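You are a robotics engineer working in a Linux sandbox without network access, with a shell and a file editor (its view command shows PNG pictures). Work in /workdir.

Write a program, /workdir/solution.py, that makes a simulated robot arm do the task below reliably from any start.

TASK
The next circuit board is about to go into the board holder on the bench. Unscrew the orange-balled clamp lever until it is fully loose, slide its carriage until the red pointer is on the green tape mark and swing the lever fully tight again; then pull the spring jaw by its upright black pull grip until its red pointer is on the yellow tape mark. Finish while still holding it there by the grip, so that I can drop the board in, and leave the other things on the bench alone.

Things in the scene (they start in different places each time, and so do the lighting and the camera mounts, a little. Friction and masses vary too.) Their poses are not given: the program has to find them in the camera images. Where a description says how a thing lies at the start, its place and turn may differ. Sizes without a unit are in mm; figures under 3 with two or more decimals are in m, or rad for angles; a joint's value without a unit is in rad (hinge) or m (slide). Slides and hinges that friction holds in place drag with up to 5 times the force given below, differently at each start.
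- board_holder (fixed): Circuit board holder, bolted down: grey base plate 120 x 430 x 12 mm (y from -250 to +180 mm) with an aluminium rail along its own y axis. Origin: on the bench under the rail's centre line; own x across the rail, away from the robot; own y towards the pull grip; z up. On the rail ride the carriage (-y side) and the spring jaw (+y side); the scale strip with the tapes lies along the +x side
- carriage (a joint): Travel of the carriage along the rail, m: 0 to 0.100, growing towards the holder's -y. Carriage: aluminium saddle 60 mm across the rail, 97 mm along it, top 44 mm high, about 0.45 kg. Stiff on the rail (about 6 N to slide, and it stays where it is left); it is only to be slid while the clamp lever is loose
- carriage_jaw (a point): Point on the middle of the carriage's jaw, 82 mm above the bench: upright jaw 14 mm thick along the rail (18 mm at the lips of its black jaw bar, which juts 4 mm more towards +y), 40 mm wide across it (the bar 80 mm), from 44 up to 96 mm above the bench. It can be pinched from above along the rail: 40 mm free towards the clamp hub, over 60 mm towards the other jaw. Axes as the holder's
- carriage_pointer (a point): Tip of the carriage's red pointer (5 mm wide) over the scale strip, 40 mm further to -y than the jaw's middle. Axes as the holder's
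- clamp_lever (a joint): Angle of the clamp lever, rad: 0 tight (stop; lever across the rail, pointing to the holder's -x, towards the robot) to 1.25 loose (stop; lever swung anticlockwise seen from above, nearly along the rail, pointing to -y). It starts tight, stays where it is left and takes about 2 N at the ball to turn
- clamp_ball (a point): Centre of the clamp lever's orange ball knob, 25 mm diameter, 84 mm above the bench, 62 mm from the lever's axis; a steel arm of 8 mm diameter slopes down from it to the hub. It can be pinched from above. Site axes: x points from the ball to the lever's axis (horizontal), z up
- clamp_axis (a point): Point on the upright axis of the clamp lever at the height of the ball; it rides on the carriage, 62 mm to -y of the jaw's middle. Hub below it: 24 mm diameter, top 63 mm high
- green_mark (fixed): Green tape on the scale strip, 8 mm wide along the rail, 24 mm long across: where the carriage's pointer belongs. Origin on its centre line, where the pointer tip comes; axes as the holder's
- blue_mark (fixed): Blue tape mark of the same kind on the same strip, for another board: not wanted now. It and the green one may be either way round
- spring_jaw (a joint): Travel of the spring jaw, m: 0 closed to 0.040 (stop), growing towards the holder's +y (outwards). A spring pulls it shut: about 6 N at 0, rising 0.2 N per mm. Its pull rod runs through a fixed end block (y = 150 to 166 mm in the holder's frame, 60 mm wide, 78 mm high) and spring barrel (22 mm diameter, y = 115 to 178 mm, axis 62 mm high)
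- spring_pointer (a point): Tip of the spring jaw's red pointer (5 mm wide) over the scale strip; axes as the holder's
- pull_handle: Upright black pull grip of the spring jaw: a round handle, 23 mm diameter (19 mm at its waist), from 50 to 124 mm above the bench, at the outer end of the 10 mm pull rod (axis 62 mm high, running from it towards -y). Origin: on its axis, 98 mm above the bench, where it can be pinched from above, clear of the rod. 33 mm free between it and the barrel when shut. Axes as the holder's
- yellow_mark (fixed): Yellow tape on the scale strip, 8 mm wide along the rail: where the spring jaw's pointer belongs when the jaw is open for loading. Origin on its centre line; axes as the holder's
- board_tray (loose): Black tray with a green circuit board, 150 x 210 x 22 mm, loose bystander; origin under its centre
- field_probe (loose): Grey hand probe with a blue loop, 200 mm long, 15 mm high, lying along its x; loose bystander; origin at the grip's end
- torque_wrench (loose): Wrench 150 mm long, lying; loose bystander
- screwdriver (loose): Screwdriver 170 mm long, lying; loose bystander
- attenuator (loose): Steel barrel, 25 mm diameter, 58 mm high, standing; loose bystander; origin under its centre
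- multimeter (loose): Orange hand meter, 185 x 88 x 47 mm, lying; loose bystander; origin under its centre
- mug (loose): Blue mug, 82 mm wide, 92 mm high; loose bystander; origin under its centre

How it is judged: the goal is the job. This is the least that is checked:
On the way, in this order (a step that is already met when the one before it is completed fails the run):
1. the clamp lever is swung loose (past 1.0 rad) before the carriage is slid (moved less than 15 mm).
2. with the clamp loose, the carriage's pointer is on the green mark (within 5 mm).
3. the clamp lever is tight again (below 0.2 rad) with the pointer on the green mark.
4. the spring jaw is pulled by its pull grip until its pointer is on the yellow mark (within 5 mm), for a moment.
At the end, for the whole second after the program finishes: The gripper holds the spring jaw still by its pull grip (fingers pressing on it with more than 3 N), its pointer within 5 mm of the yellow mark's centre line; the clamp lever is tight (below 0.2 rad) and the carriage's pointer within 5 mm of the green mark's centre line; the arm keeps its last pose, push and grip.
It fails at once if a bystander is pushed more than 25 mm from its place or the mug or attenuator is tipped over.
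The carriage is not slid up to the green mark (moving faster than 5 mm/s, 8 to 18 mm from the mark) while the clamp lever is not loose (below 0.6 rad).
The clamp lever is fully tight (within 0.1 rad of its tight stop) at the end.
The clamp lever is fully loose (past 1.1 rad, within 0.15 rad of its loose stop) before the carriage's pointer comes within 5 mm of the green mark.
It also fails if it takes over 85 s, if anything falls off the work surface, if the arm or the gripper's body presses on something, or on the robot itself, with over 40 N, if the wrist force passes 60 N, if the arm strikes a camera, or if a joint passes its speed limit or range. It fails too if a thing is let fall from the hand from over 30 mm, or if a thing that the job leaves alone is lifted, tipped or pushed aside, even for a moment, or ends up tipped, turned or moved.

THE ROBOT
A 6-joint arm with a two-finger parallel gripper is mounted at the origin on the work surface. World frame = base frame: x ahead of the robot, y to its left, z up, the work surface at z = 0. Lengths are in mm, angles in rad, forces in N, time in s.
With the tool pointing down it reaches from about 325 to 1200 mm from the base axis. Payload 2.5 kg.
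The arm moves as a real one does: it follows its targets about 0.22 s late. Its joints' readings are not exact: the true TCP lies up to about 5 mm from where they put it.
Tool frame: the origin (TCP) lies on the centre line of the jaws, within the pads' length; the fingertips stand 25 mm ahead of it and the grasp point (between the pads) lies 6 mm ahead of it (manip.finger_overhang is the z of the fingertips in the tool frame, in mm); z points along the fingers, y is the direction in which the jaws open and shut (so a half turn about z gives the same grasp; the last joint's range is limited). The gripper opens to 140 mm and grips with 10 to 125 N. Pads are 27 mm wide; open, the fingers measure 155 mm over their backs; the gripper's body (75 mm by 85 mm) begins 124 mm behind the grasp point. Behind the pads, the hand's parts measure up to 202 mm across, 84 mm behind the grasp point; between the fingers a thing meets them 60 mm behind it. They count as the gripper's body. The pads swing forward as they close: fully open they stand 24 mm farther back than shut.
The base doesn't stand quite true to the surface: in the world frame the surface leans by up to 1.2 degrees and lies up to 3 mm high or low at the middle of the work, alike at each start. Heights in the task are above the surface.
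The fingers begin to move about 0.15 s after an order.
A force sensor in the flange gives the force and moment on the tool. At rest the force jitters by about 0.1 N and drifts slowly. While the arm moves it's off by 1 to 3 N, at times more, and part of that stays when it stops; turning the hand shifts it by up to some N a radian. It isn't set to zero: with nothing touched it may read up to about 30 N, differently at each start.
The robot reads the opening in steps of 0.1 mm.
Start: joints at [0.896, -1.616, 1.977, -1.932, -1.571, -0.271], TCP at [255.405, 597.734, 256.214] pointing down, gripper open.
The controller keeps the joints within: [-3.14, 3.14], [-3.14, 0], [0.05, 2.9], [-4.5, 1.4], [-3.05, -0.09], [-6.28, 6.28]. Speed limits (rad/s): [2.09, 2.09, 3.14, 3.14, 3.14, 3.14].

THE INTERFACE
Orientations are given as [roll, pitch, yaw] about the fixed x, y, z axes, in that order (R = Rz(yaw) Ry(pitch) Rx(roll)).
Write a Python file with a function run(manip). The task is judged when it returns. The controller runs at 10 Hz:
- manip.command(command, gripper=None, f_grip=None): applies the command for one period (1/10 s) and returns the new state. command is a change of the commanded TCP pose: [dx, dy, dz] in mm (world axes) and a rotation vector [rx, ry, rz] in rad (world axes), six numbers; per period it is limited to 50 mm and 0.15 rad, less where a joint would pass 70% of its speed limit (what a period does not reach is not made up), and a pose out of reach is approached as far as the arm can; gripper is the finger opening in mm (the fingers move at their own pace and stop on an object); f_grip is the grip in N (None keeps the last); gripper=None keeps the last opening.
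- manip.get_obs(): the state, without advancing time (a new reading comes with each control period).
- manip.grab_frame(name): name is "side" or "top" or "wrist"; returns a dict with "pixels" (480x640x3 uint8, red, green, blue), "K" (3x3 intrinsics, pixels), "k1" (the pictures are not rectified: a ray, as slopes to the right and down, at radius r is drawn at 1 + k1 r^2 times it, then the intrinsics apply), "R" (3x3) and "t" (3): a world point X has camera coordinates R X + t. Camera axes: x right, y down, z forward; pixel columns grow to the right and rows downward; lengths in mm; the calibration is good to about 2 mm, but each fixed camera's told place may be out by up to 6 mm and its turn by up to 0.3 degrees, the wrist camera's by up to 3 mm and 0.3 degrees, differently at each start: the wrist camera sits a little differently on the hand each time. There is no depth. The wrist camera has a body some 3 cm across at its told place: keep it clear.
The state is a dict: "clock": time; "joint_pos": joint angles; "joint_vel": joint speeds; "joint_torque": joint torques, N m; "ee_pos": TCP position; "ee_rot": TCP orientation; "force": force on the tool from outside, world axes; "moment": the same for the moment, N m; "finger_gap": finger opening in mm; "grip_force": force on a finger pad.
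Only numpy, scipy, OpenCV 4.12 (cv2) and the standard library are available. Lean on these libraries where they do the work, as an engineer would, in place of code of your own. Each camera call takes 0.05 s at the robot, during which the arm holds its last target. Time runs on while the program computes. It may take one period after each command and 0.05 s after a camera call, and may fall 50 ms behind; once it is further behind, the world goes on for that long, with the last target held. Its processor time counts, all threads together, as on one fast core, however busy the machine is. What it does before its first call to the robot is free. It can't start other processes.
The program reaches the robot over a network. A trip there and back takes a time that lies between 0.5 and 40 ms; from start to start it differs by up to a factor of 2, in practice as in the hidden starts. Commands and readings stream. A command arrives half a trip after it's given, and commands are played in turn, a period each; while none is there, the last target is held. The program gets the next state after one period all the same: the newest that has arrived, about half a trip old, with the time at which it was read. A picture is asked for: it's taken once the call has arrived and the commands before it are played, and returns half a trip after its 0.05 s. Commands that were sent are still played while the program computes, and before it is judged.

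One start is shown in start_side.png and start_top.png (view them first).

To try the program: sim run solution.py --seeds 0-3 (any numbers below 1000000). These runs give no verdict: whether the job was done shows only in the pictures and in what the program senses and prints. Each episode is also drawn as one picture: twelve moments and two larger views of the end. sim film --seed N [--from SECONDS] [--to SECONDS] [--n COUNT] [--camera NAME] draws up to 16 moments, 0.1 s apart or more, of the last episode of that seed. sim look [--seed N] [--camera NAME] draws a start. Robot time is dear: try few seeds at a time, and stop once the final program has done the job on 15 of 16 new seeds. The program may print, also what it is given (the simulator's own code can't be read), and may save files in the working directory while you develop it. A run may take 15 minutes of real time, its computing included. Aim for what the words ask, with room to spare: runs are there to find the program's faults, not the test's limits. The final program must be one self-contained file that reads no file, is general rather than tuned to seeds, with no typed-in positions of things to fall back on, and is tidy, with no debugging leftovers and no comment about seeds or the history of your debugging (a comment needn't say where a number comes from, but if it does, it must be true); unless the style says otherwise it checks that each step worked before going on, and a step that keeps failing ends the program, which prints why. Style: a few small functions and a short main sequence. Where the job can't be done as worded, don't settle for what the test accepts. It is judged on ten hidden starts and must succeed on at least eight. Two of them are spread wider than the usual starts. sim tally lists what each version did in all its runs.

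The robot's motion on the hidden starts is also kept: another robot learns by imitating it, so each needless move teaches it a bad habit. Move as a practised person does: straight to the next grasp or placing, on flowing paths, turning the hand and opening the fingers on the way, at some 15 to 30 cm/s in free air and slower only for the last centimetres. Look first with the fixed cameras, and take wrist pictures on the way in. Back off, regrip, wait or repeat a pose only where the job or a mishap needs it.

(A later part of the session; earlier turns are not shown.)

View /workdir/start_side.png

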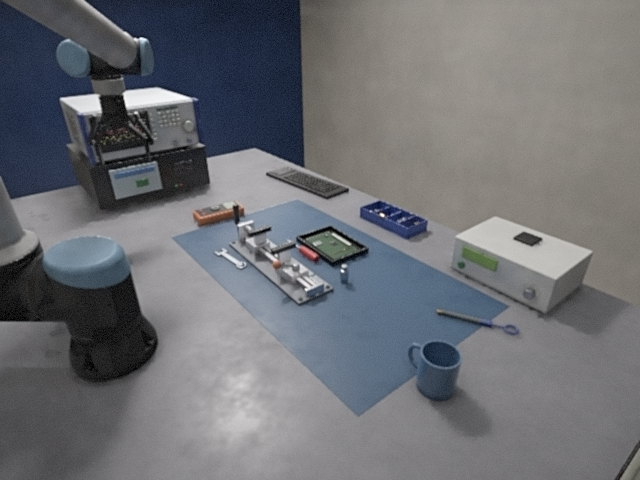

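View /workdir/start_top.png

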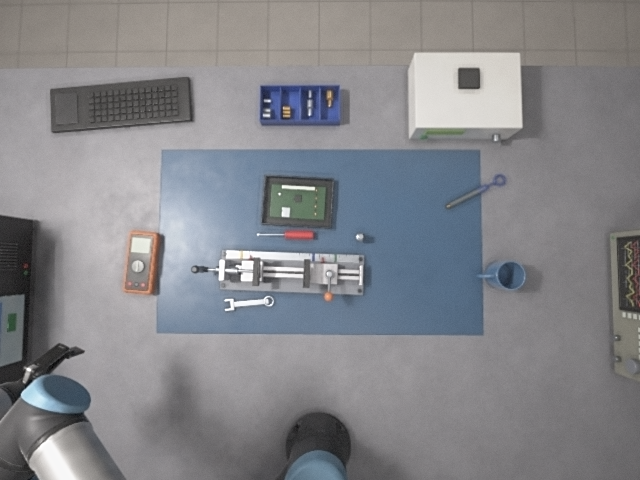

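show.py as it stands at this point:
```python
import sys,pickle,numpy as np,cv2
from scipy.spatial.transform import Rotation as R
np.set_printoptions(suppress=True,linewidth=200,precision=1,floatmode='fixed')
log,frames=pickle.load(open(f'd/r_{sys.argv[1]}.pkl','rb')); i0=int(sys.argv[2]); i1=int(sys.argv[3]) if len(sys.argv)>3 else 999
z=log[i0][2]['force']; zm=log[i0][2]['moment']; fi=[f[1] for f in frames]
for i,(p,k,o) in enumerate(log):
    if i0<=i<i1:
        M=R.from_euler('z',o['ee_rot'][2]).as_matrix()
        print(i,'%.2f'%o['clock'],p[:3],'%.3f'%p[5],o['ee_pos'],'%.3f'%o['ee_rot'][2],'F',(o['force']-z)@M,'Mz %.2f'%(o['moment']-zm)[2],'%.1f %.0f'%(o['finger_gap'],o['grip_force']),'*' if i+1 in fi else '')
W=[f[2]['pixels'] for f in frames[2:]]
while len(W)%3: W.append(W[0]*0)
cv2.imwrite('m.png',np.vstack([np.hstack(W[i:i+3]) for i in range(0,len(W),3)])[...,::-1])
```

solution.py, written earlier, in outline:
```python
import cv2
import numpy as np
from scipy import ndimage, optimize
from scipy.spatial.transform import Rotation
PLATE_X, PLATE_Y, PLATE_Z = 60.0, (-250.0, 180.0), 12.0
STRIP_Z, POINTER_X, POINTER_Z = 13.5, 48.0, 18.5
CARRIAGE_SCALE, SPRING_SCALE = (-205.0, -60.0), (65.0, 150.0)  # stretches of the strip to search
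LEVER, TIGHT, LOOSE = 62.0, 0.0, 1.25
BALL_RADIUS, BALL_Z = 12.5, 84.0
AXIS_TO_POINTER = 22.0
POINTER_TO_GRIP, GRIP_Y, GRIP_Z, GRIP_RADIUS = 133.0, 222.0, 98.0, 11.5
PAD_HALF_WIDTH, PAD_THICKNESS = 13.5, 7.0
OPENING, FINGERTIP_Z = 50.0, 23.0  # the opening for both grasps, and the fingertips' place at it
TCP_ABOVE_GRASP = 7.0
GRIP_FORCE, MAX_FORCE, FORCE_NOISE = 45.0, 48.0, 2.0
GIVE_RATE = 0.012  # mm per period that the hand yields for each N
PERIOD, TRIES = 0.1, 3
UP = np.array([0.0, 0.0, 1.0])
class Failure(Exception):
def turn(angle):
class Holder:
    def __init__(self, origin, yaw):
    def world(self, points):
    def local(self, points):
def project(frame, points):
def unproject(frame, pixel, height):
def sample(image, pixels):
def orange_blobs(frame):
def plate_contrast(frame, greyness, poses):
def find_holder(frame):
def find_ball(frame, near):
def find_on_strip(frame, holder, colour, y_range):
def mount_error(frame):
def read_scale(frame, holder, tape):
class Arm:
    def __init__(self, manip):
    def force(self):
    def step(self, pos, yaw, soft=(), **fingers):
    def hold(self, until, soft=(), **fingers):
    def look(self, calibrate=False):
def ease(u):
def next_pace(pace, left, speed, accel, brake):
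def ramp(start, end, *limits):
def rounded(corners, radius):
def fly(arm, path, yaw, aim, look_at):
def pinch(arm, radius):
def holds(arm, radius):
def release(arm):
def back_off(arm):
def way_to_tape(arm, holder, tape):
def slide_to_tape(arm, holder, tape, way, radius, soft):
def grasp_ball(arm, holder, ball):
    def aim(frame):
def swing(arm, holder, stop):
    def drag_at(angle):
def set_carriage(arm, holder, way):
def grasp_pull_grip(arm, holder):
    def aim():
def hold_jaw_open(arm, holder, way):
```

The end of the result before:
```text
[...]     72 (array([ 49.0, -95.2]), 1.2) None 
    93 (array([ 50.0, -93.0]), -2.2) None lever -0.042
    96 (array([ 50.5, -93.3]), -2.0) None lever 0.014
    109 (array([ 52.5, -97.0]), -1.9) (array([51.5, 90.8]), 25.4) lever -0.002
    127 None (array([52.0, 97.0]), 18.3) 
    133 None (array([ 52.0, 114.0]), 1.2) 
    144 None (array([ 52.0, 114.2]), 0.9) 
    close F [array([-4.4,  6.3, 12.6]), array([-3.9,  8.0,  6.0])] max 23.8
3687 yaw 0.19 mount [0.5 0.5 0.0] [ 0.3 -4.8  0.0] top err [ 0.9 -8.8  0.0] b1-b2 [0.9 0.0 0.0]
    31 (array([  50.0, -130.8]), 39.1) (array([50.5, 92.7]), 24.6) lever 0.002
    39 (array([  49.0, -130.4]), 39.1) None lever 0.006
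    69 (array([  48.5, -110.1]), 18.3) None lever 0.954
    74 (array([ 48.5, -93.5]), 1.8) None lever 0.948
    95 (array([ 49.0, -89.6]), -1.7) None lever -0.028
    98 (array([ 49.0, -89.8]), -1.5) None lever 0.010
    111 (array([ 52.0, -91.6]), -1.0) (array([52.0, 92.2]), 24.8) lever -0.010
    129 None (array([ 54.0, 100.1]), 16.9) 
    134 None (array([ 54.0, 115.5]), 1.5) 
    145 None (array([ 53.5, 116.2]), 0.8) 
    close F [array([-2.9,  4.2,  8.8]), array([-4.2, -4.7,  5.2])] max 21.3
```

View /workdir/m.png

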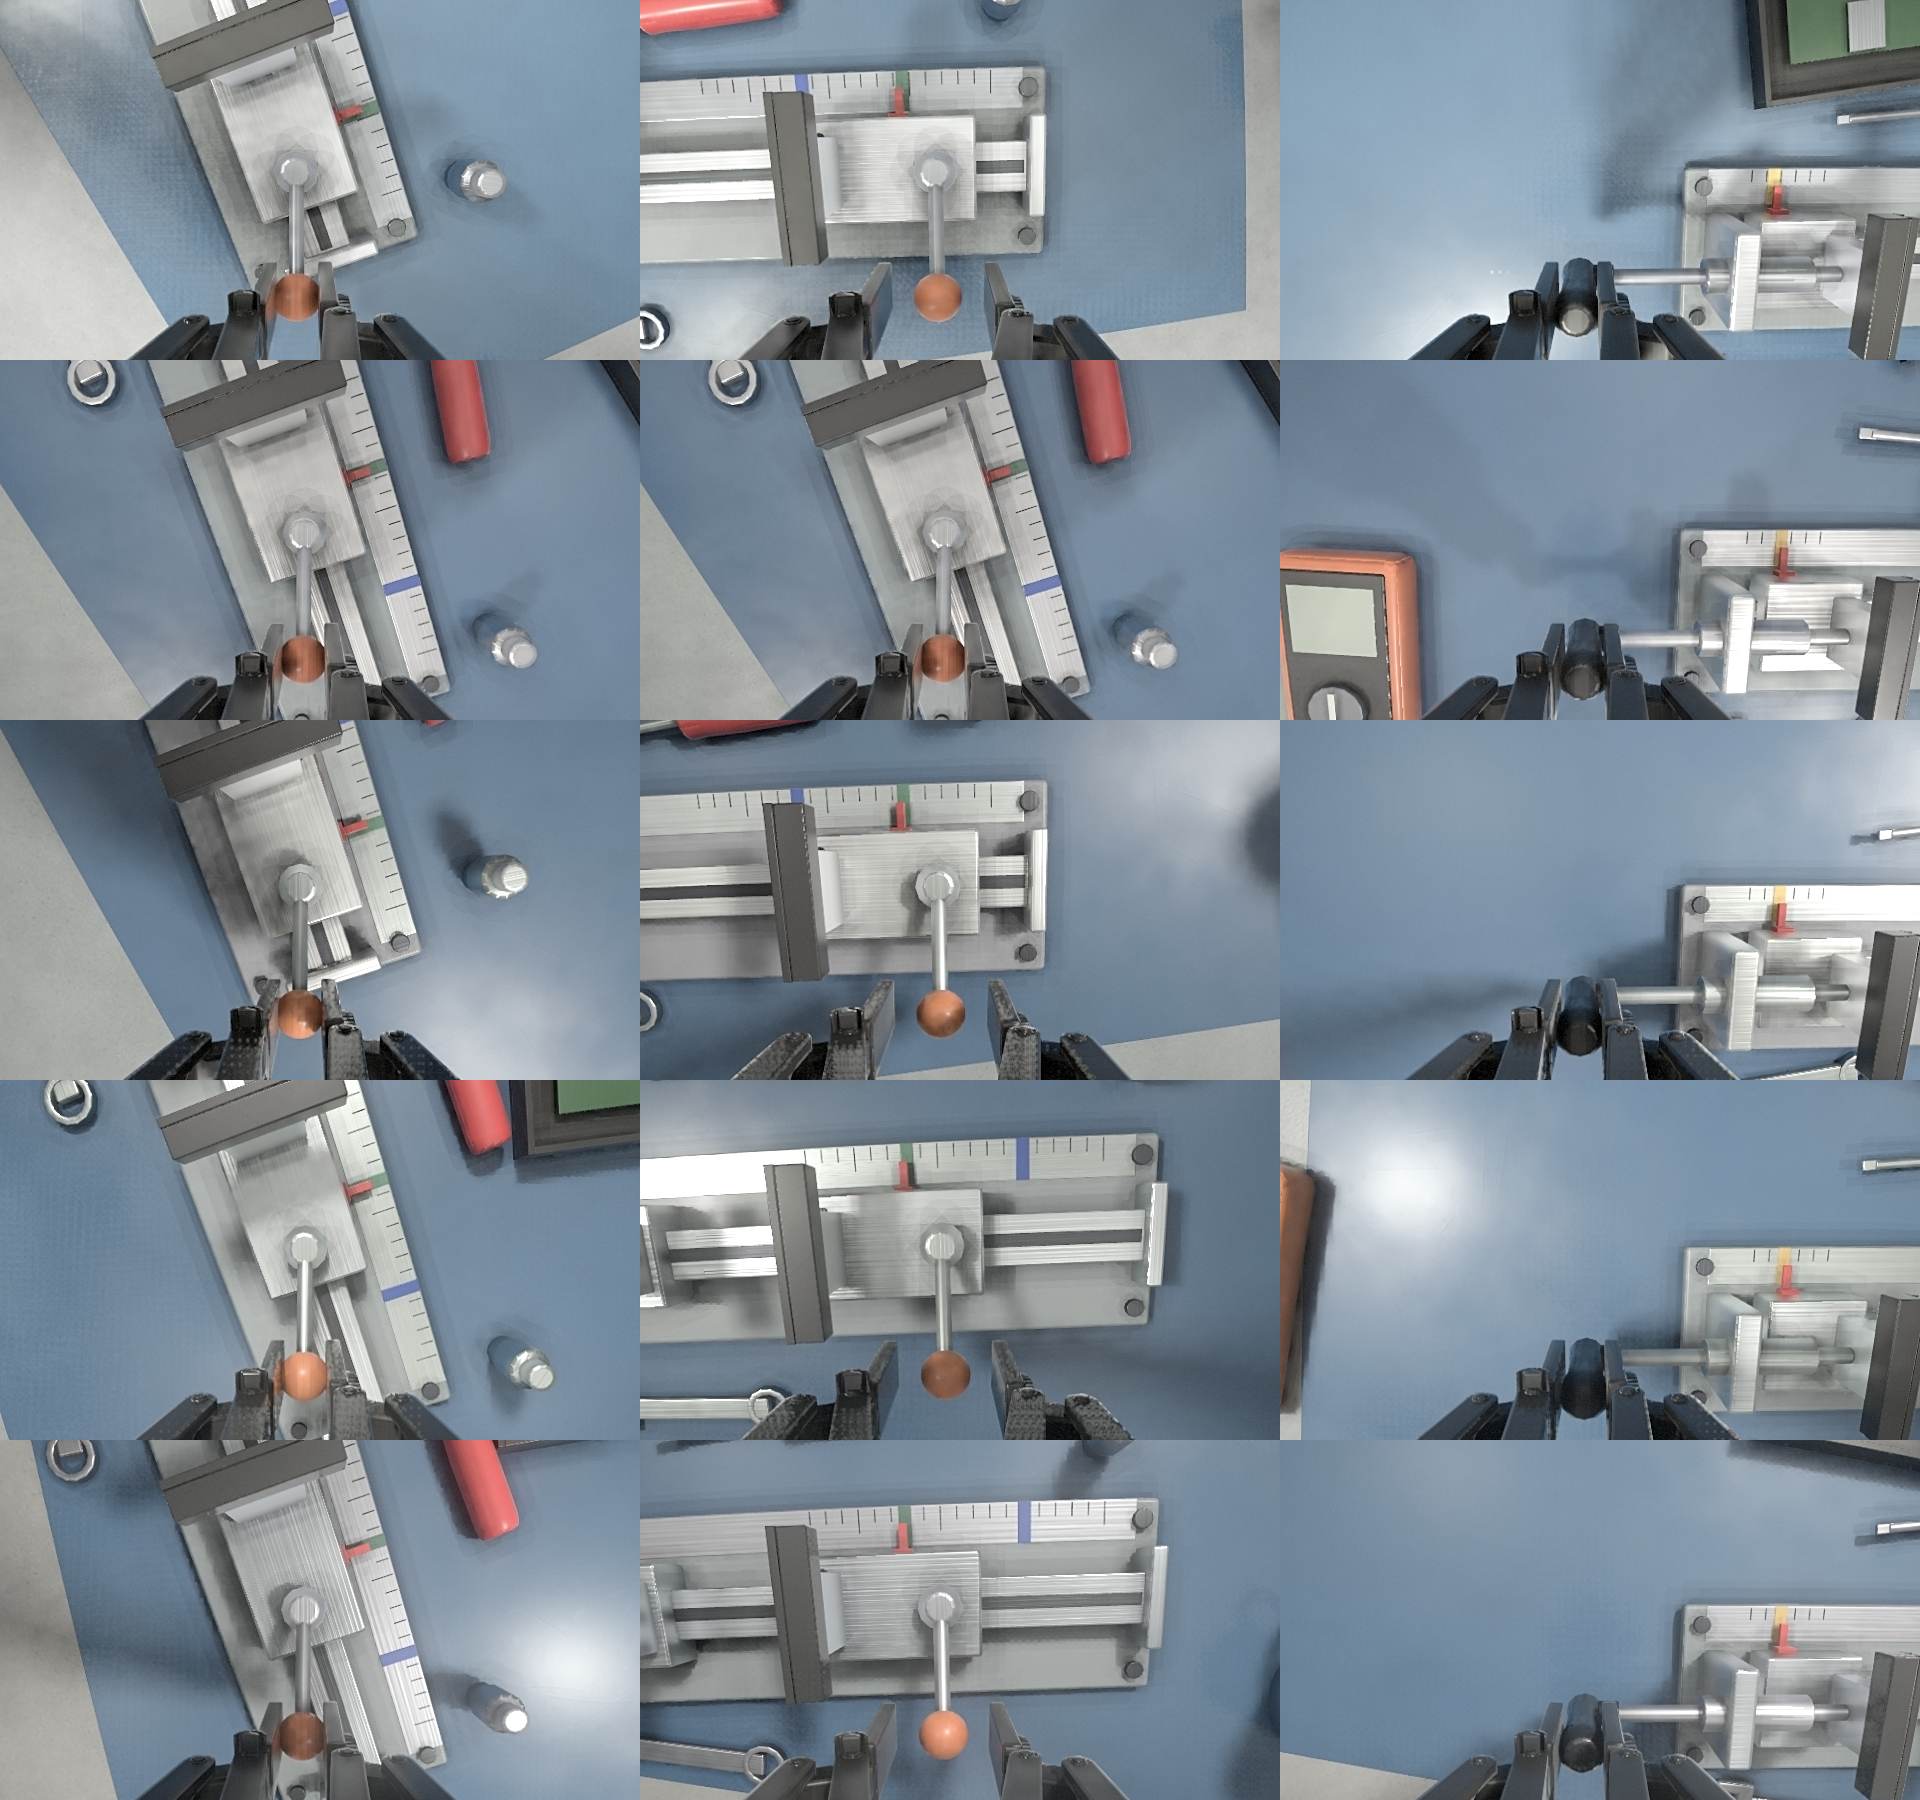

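```bash
cd /workdir; python3 show.py 167 34 140 | cut -c1-130; python3 - <<'E'
import pickle
from solution import *
L=[]
for tag in '4346 167 2590 581 3687'.split():
    log,fr=pickle.load(open(f'd/r_{tag}.pkl','rb'))
    L.append(np.hstack([cv2.resize(f[2]['pixels'][220:340,200:420],None,fx=3,fy=3) for f in fr[2:4]]))
cv2.imwrite('m.png',np.vstack(L)[...,::-1])
E
```

View /workdir/m.png

```text
34 3.72 [ 421.3 -106.2   91.0] -0.185 [ 421.7 -108.5   93.6] -0.185 F [0.0 0.0 0.0] Mz 0.00 50.0 0 
35 3.82 [ 421.3 -106.2   91.0] -0.185 [ 421.6 -107.7   92.1] -0.185 F [ 0.8  0.1 -0.1] Mz 0.00 50.0 0 
36 3.92 [ 421.3 -106.2   91.0] -0.185 [ 421.4 -106.9   91.4] -0.185 F [0.6 0.2 0.5] Mz -0.01 50.0 0 
37 4.02 [ 421.3 -106.2   91.0] -0.185 [ 421.4 -106.5   91.2] -0.185 F [0.6 0.0 0.6] Mz -0.01 40.1 0 
38 4.12 [ 421.3 -106.2   91.0] -0.185 [ 421.5 -106.2   91.2] -0.185 F [-6.0  4.3 13.5] Mz -0.01 21.7 46 
39 4.22 [ 420.9 -108.6   91.1] -0.145 [ 421.4 -106.3   91.2] -0.183 F [-4.6  5.1 11.4] Mz -0.06 21.5 46 
40 4.32 [ 420.3 -113.5   91.3] -0.065 [ 421.3 -107.2   91.2] -0.165 F [-3.5  5.9  9.5] Mz -0.14 21.5 46 
41 4.42 [ 420.2 -121.0   91.3] 0.055 [ 420.9 -109.9   91.3] -0.118 F [-3.4  6.9  9.4] Mz -0.14 21.5 46 
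42 4.52 [ 421.2 -129.0   91.4] 0.185 [ 420.5 -114.8   91.2] -0.039 F [-6.2  7.3  9.8] Mz -0.12 21.5 46 
43 4.62 [ 423.1 -136.8   91.5] 0.315 [ 420.6 -121.2   91.2] 0.065 F [-9.3  7.1  9.3] Mz -0.09 21.5 46 
44 4.72 [ 426.0 -144.2   91.6] 0.445 [ 421.5 -128.3   91.2] 0.183 F [-9.2  6.9  9.4] Mz -0.08 21.5 46 
45 4.82 [ 429.8 -151.3   91.7] 0.575 [ 423.3 -135.7   91.3] 0.308 F [-8.8  6.9  7.7] Mz -0.05 21.5 46 
46 4.92 [ 434.5 -157.8   91.8] 0.705 [ 426.1 -143.0   91.3] 0.436 F [-7.5  6.8  5.4] Mz -0.04 21.5 46 
47 5.02 [ 440.0 -163.5   91.8] 0.833 [ 429.8 -149.9   91.4] 0.565 F [-7.2  4.7  4.4] Mz -0.04 21.5 46 
48 5.12 [ 444.7 -167.5   91.8] 0.932 [ 434.3 -156.2   91.4] 0.692 F [-4.7  7.8  4.5] Mz -0.03 21.5 46 
49 5.22 [ 448.2 -169.9   91.9] 1.001 [ 439.0 -161.5   91.5] 0.808 F [-1.0  6.8  1.9] Mz -0.01 21.5 46 
50 5.32 [ 450.2 -171.1   91.9] 1.039 [ 443.2 -165.3   91.5] 0.902 F [1.6 7.3 3.1] Mz -0.02 21.5 46 
51 5.42 [ 450.5 -171.3   91.9] 1.045 [ 446.5 -167.8   91.5] 0.970 F [5.1 6.3 4.3] Mz -0.01 21.5 46 
52 5.52 [ 451.2 -171.7   91.9] 1.057 [ 448.6 -169.3   91.6] 1.010 F [7.5 6.1 5.4] Mz -0.01 21.5 46 
53 5.62 [ 451.8 -172.0   92.0] 1.069 [ 449.8 -170.1   91.6] 1.035 F [7.7 6.3 5.8] Mz -0.03 21.5 46 
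54 5.72 [ 452.5 -172.3   92.0] 1.081 [ 450.8 -170.6   91.6] 1.052 F [6.9 5.9 5.5] Mz -0.04 21.5 46 
55 5.82 [ 453.2 -172.6   92.0] 1.093 [ 451.5 -171.0   91.6] 1.066 F [6.7 5.4 5.3] Mz -0.04 21.5 46 
56 5.92 [ 453.9 -172.9   92.1] 1.105 [ 451.9 -171.2   91.5] 1.079 F [ 6.4 13.6 11.9] Mz -0.24 21.5 46 
57 6.02 [ 452.0 -171.8   92.2] 1.069 [ 452.1 -171.4   91.4] 1.089 F [ 5.0 18.6 16.2] Mz -0.40 21.5 47 
58 6.12 [ 452.4 -169.3   92.4] 1.069 [ 452.0 -171.2   91.5] 1.084 F [ 2.7 13.6 11.4] Mz -0.28 21.5 46 
59 6.22 [ 453.4 -164.4   92.5] 1.069 [ 451.9 -170.5   91.9] 1.077 F [-9.7  5.3  1.7] Mz -0.13 21.5 45 
60 6.32 [ 454.7 -157.1   92.5] 1.069 [ 452.2 -168.3   92.1] 1.072 F [-15.5   0.1  -6.5] Mz -0.05 21.5 45 
61 6.42 [ 456.2 -149.2   92.4] 1.069 [ 453.1 -163.4   92.1] 1.070 F [-14.3  -1.5  -8.0] Mz -0.02 21.5 45 
62 6.52 [ 457.5 -142.3   92.4] 1.069 [ 454.3 -157.2   92.2] 1.069 F [-14.4  -1.7  -7.4] Mz -0.01 21.5 45 
63 6.62 [ 458.5 -137.0   92.3] 1.069 [ 455.6 -150.4   92.2] 1.069 F [-13.7  -1.0  -6.0] Mz -0.00 21.5 45 *
64 6.77 [ 459.3 -132.5   92.3] 1.069 [ 457.2 -142.1   92.2] 1.069 F [-13.9  -1.6  -4.9] Mz -0.02 21.5 45 
65 6.87 [ 459.9 -129.6   92.2] 1.069 [ 458.0 -137.8   92.2] 1.069 F [-13.7  -1.6  -4.1] Mz -0.00 21.5 45 
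66 6.97 [ 460.1 -128.6   92.2] 1.069 [ 458.8 -134.2   92.2] 1.069 F [-13.7  -2.6  -3.0] Mz -0.01 21.5 45 
67 7.07 [ 460.1 -128.6   92.2] 1.069 [ 459.2 -131.7   92.2] 1.069 F [-13.7  -1.1  -2.4] Mz -0.01 21.5 45 
68 7.17 [ 460.1 -128.6   92.2] 1.069 [ 459.5 -130.4   92.2] 1.069 F [-14.1  -1.0  -2.0] Mz 0.00 21.5 45 
69 7.27 [ 460.1 -128.6   92.2] 1.069 [ 459.6 -129.8   92.2] 1.069 F [-13.7  -1.1  -1.9] Mz -0.00 21.5 45 *
70 7.42 [ 457.8 -127.5   92.2] 1.029 [ 459.6 -129.4   92.2] 1.067 F [-13.9  -2.9  -2.9] Mz 0.03 21.5 45 
71 7.52 [ 453.6 -124.9   92.2] 0.949 [ 458.9 -128.9   92.3] 1.048 F [-11.9  -8.3  -9.0] Mz 0.18 21.5 45 
72 7.62 [ 447.8 -120.3   92.1] 0.829 [ 456.5 -127.4   92.3] 1.002 F [-11.1  -9.0  -9.3] Mz 0.18 21.5 45 
73 7.72 [ 442.2 -114.6   92.0] 0.699 [ 452.5 -124.5   92.2] 0.923 F [-9.8 -9.5 -9.0] Mz 0.14 21.5 45 
74 7.82 [ 437.3 -108.2   91.9] 0.569 [ 447.6 -120.2   92.2] 0.819 F [ -9.4 -10.6  -8.0] Mz 0.12 21.5 45 
75 7.92 [ 433.4 -101.2   91.9] 0.439 [ 442.6 -114.8   92.1] 0.700 F [ -9.8 -10.2 -10.5] Mz 0.08 21.5 45 
76 8.02 [430.3 -93.8  91.7] 0.309 [ 438.1 -108.7   92.0] 0.576 F [ -8.0 -10.4  -8.2] Mz 0.06 21.5 45 
77 8.12 [428.3 -86.0  91.7] 0.179 [ 434.3 -101.8   91.9] 0.448 F [ -6.0 -11.6  -6.8] Mz 0.03 21.5 45 
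78 8.22 [427.4 -78.1  91.6] 0.050 [431.3 -94.5  91.8] 0.319 F [ -4.1 -11.3  -4.8] Mz 0.03 21.5 45 
79 8.32 [427.3 -71.9  91.6] -0.050 [429.4 -87.0  91.8] 0.191 F [ -1.3 -11.6  -5.4] Mz -0.01 21.5 45 
80 8.42 [427.7 -67.6  91.5] -0.119 [428.4 -80.0  91.8] 0.075 F [  2.1 -10.8  -7.2] Mz -0.00 21.5 45 
81 8.52 [428.0 -65.2  91.5] -0.159 [428.2 -74.2  91.8] -0.020 F [  7.9 -10.9 -10.9] Mz -0.01 21.5 45 
82 8.62 [428.2 -64.8  91.4] -0.165 [428.4 -70.1  91.8] -0.088 F [ 11.4 -10.1 -11.4] Mz -0.01 21.5 44 
83 8.72 [428.4 -64.1  91.3] -0.177 [428.7 -67.6  91.8] -0.130 F [ 12.9  -9.0 -13.1] Mz -0.01 21.5 44 
84 8.82 [428.6 -63.4  91.1] -0.189 [428.9 -66.1  91.8] -0.155 F [ 12.8  -9.2 -10.7] Mz 0.00 21.5 45 
85 8.92 [428.9 -62.7  91.0] -0.201 [429.1 -65.1  91.7] -0.172 F [10.8 -9.4 -7.3] Mz 0.01 21.5 45 
86 9.02 [429.2 -61.9  91.0] -0.213 [429.3 -64.3  91.7] -0.187 F [ 7.9 -9.5 -4.0] Mz 0.03 21.5 45 
87 9.12 [429.4 -61.2  90.9] -0.225 [429.5 -63.8  91.7] -0.200 F [  5.5 -13.6  -1.8] Mz 0.27 21.5 45 
88 9.22 [429.6 -60.5  90.9] -0.237 [429.7 -63.1  91.6] -0.212 F [  4.0 -13.1   1.3] Mz 0.49 21.5 46 
89 9.32 [429.8 -59.8  90.9] -0.249 [429.8 -62.3  91.6] -0.224 F [  2.3 -12.3   2.5] Mz 0.69 21.7 46 
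90 9.42 [429.3 -61.9  90.9] -0.214 [430.0 -61.7  91.6] -0.234 F [  1.6 -12.0   3.9] Mz 0.82 21.7 46 *
91 9.57 [428.8 -64.3  91.0] -0.174 [429.9 -62.2  91.6] -0.222 F [ 1.0 -4.6  5.7] Mz 0.57 21.5 46 
92 9.68 [428.1 -69.2  91.0] -0.094 [429.8 -62.9  91.5] -0.198 F [ 1.3 11.4 10.4] Mz 0.15 21.5 46 
93 9.78 [427.9 -76.7  91.1] 0.026 [429.3 -65.5  91.4] -0.149 F [-0.3 10.3 11.1] Mz 0.07 21.5 47 
94 9.88 [428.6 -84.7  91.2] 0.156 [428.9 -70.4  91.4] -0.069 F [-1.6 10.1 12.9] Mz 0.08 21.5 47 
95 9.97 [430.4 -92.6  91.4] 0.286 [428.8 -76.8  91.3] 0.036 F [-1.3 10.7 12.6] Mz 0.10 21.5 47 
96 10.07 [ 433.1 -100.1   91.5] 0.416 [429.6 -84.0  91.3] 0.155 F [-0.4 10.1 11.7] Mz 0.11 21.5 46 
97 10.18 [ 436.9 -107.3   91.6] 0.546 [431.2 -91.4  91.4] 0.279 F [0.6 9.6 9.7] Mz 0.09 21.5 46 
98 10.28 [ 441.5 -113.9   91.7] 0.676 [433.9 -98.7  91.5] 0.407 F [2.9 7.5 7.8] Mz 0.08 21.5 46 
99 10.38 [ 446.9 -119.8   91.8] 0.806 [ 437.4 -105.6   91.5] 0.536 F [3.4 9.5 5.2] Mz 0.08 21.5 46 
100 10.47 [ 451.9 -124.1   91.8] 0.911 [ 441.8 -112.0   91.6] 0.665 F [6.8 8.8 5.2] Mz 0.05 21.5 46 
101 10.57 [ 455.7 -126.8   91.8] 0.987 [ 446.6 -117.5   91.6] 0.783 F [7.8 7.1 4.7] Mz 0.05 21.5 46 
102 10.68 [ 458.2 -128.2   91.9] 1.033 [ 450.9 -121.7   91.7] 0.882 F [8.8 7.3 7.4] Mz 0.02 21.5 46 
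103 10.78 [ 458.9 -128.6   91.9] 1.045 [ 454.5 -124.6   91.7] 0.956 F [7.7 7.0 6.1] Mz -0.00 21.5 46 
104 10.88 [ 459.5 -128.9   92.0] 1.057 [ 456.8 -126.3   91.8] 1.003 F [8.6 6.7 7.3] Mz -0.02 21.5 46 
105 10.97 [ 460.2 -129.2   92.1] 1.069 [ 458.2 -127.2   91.8] 1.031 F [9.2 5.6 7.3] Mz -0.02 21.5 46 
106 11.07 [ 460.9 -129.5   92.1] 1.081 [ 459.2 -127.8   91.8] 1.051 F [8.5 5.8 7.7] Mz -0.02 21.5 46 
107 11.18 [ 461.6 -129.7   92.2] 1.093 [ 460.0 -128.2   91.9] 1.066 F [8.6 8.5 7.6] Mz -0.07 21.5 46 
108 11.28 [ 462.3 -130.0   92.3] 1.105 [ 460.3 -128.5   91.7] 1.079 F [ 5.8 15.1 14.7] Mz -0.31 21.5 47 
109 11.38 [ 460.4 -128.9   92.4] 1.069 [ 460.6 -128.6   91.7] 1.089 F [ 4.8 20.1 19.1] Mz -0.45 21.5 47 
110 11.47 [ 459.9 -131.4   92.6] 1.069 [ 460.4 -128.6   91.8] 1.084 F [ 6.3 15.2 13.2] Mz -0.35 21.5 47 
111 11.57 [ 459.8 -131.9   92.8] 1.069 [ 460.0 -129.1   91.9] 1.077 F [8.0 9.5 6.1] Mz -0.23 21.5 46 
112 11.68 [ 459.8 -131.9   92.8] 1.069 [ 459.7 -129.9   92.0] 1.073 F [9.4 6.0 1.4] Mz -0.17 21.5 46 
113 11.78 [ 459.8 -131.9   92.8] 1.069 [ 459.5 -130.3   92.0] 1.071 F [ 9.9  4.1 -0.5] Mz -0.13 21.5 46 *
114 11.93 [ 457.7 -130.6   92.8] 1.029 [ 459.4 -130.5   92.1] 1.068 F [10.7  1.8 -3.6] Mz -0.09 21.5 45 
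115 12.03 [ 453.6 -127.8   92.8] 0.949 [ 458.8 -130.2   92.3] 1.049 F [ 12.3  -8.1 -11.9] Mz 0.21 21.5 45 
116 12.12 [ 447.9 -123.0   92.7] 0.829 [ 456.5 -128.7   92.3] 1.003 F [ 10.9  -8.6 -12.4] Mz 0.23 21.5 45 
117 12.22 [ 442.4 -117.1   92.5] 0.699 [ 452.6 -125.8   92.3] 0.924 F [  6.7  -8.5 -14.5] Mz 0.23 21.5 44 
118 12.32 [ 437.7 -110.6   92.4] 0.569 [ 447.7 -121.6   92.2] 0.819 F [  4.2  -9.0 -15.4] Mz 0.24 21.5 44 
119 12.43 [ 433.8 -103.5   92.2] 0.439 [ 442.8 -116.4   92.1] 0.701 F [  1.3  -8.1 -13.6] Mz 0.24 21.5 45 
120 12.53 [430.8 -96.0  92.1] 0.309 [ 438.3 -110.3   92.1] 0.576 F [ -2.4  -8.5 -11.4] Mz 0.24 21.5 45 
121 12.62 [428.9 -88.2  92.0] 0.179 [ 434.5 -103.5   92.0] 0.448 F [ -2.5  -7.5 -10.1] Mz 0.26 21.5 45 
122 12.72 [428.0 -80.2  91.9] 0.050 [431.6 -96.3  91.9] 0.319 F [-3.8 -7.5 -7.5] Mz 0.27 21.5 45 
123 12.82 [427.9 -74.1  91.8] -0.050 [429.6 -88.8  91.8] 0.191 F [-3.6 -5.9 -3.8] Mz 0.25 21.5 45 
124 12.93 [428.3 -69.8  91.8] -0.119 [428.6 -81.8  91.8] 0.075 F [-3.4 -6.5 -3.2] Mz 0.26 21.5 45 
125 13.03 [428.6 -67.4  91.8] -0.159 [428.4 -76.1  91.8] -0.020 F [ 0.4 -7.3 -3.8] Mz 0.22 21.5 45 
126 13.12 [428.6 -67.0  91.8] -0.165 [428.5 -71.9  91.8] -0.088 F [ 3.1 -6.0 -5.6] Mz 0.21 21.5 45 
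127 13.22 [428.8 -66.2  91.7] -0.177 [428.7 -69.3  91.8] -0.129 F [ 5.3 -5.9 -7.8] Mz 0.21 21.5 45 
128 13.32 [428.9 -65.5  91.7] -0.189 [428.9 -67.9  91.8] -0.154 F [ 7.2 -5.2 -8.5] Mz 0.22 21.5 45 
129 13.43 [429.1 -64.8  91.6] -0.201 [429.0 -66.8  91.8] -0.172 F [ 7.2 -5.0 -7.7] Mz 0.23 21.5 45 
130 13.53 [429.3 -64.1  91.5] -0.213 [429.2 -66.0  91.8] -0.187 F [ 5.3 -5.6 -4.9] Mz 0.23 21.5 45 
131 13.62 [429.5 -63.3  91.5] -0.225 [429.4 -65.2  91.8] -0.200 F [ 3.4 -5.5 -3.2] Mz 0.23 21.5 45 
132 13.72 [429.7 -62.6  91.5] -0.237 [429.5 -64.8  91.8] -0.212 F [  2.8 -13.0  -4.0] Mz 0.45 21.5 45 
133 13.82 [429.2 -64.8  91.4] -0.202 [429.6 -64.3  91.7] -0.222 F [  1.6 -12.0  -2.8] Mz 0.62 21.5 46 *
134 13.98 [429.2 -64.8  91.4] -0.202 [429.5 -64.6  91.7] -0.212 F [ 1.4 -6.1 -0.0] Mz 0.42 21.5 46 
135 14.08 [429.2 -64.8  91.4] -0.202 [429.4 -64.6  91.5] -0.207 F [ 0.1 -0.2  0.2] Mz -0.01 31.5 0 
136 14.18 [429.2 -64.8  98.4] -0.202 [429.2 -64.6  91.8] -0.204 F [ 0.5 -0.6 -0.1] Mz -0.02 49.8 0 *
137 14.33 [429.2 -64.8 112.4] -0.202 [429.2 -64.7  96.1] -0.203 F [ 0.0 -0.4 -1.3] Mz 0.00 50.0 0 
138 14.43 [429.5 -64.1 133.4] -0.201 [429.2 -64.6 103.4] -0.202 F [-0.4 -0.5 -1.5] Mz -0.02 50.0 0 
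139 14.53 [432.3 -56.8 160.1] -0.200 [429.6 -64.2 116.9] -0.202 F [ 0.7 -2.4 -1.0] Mz -0.01 50.0 0
```

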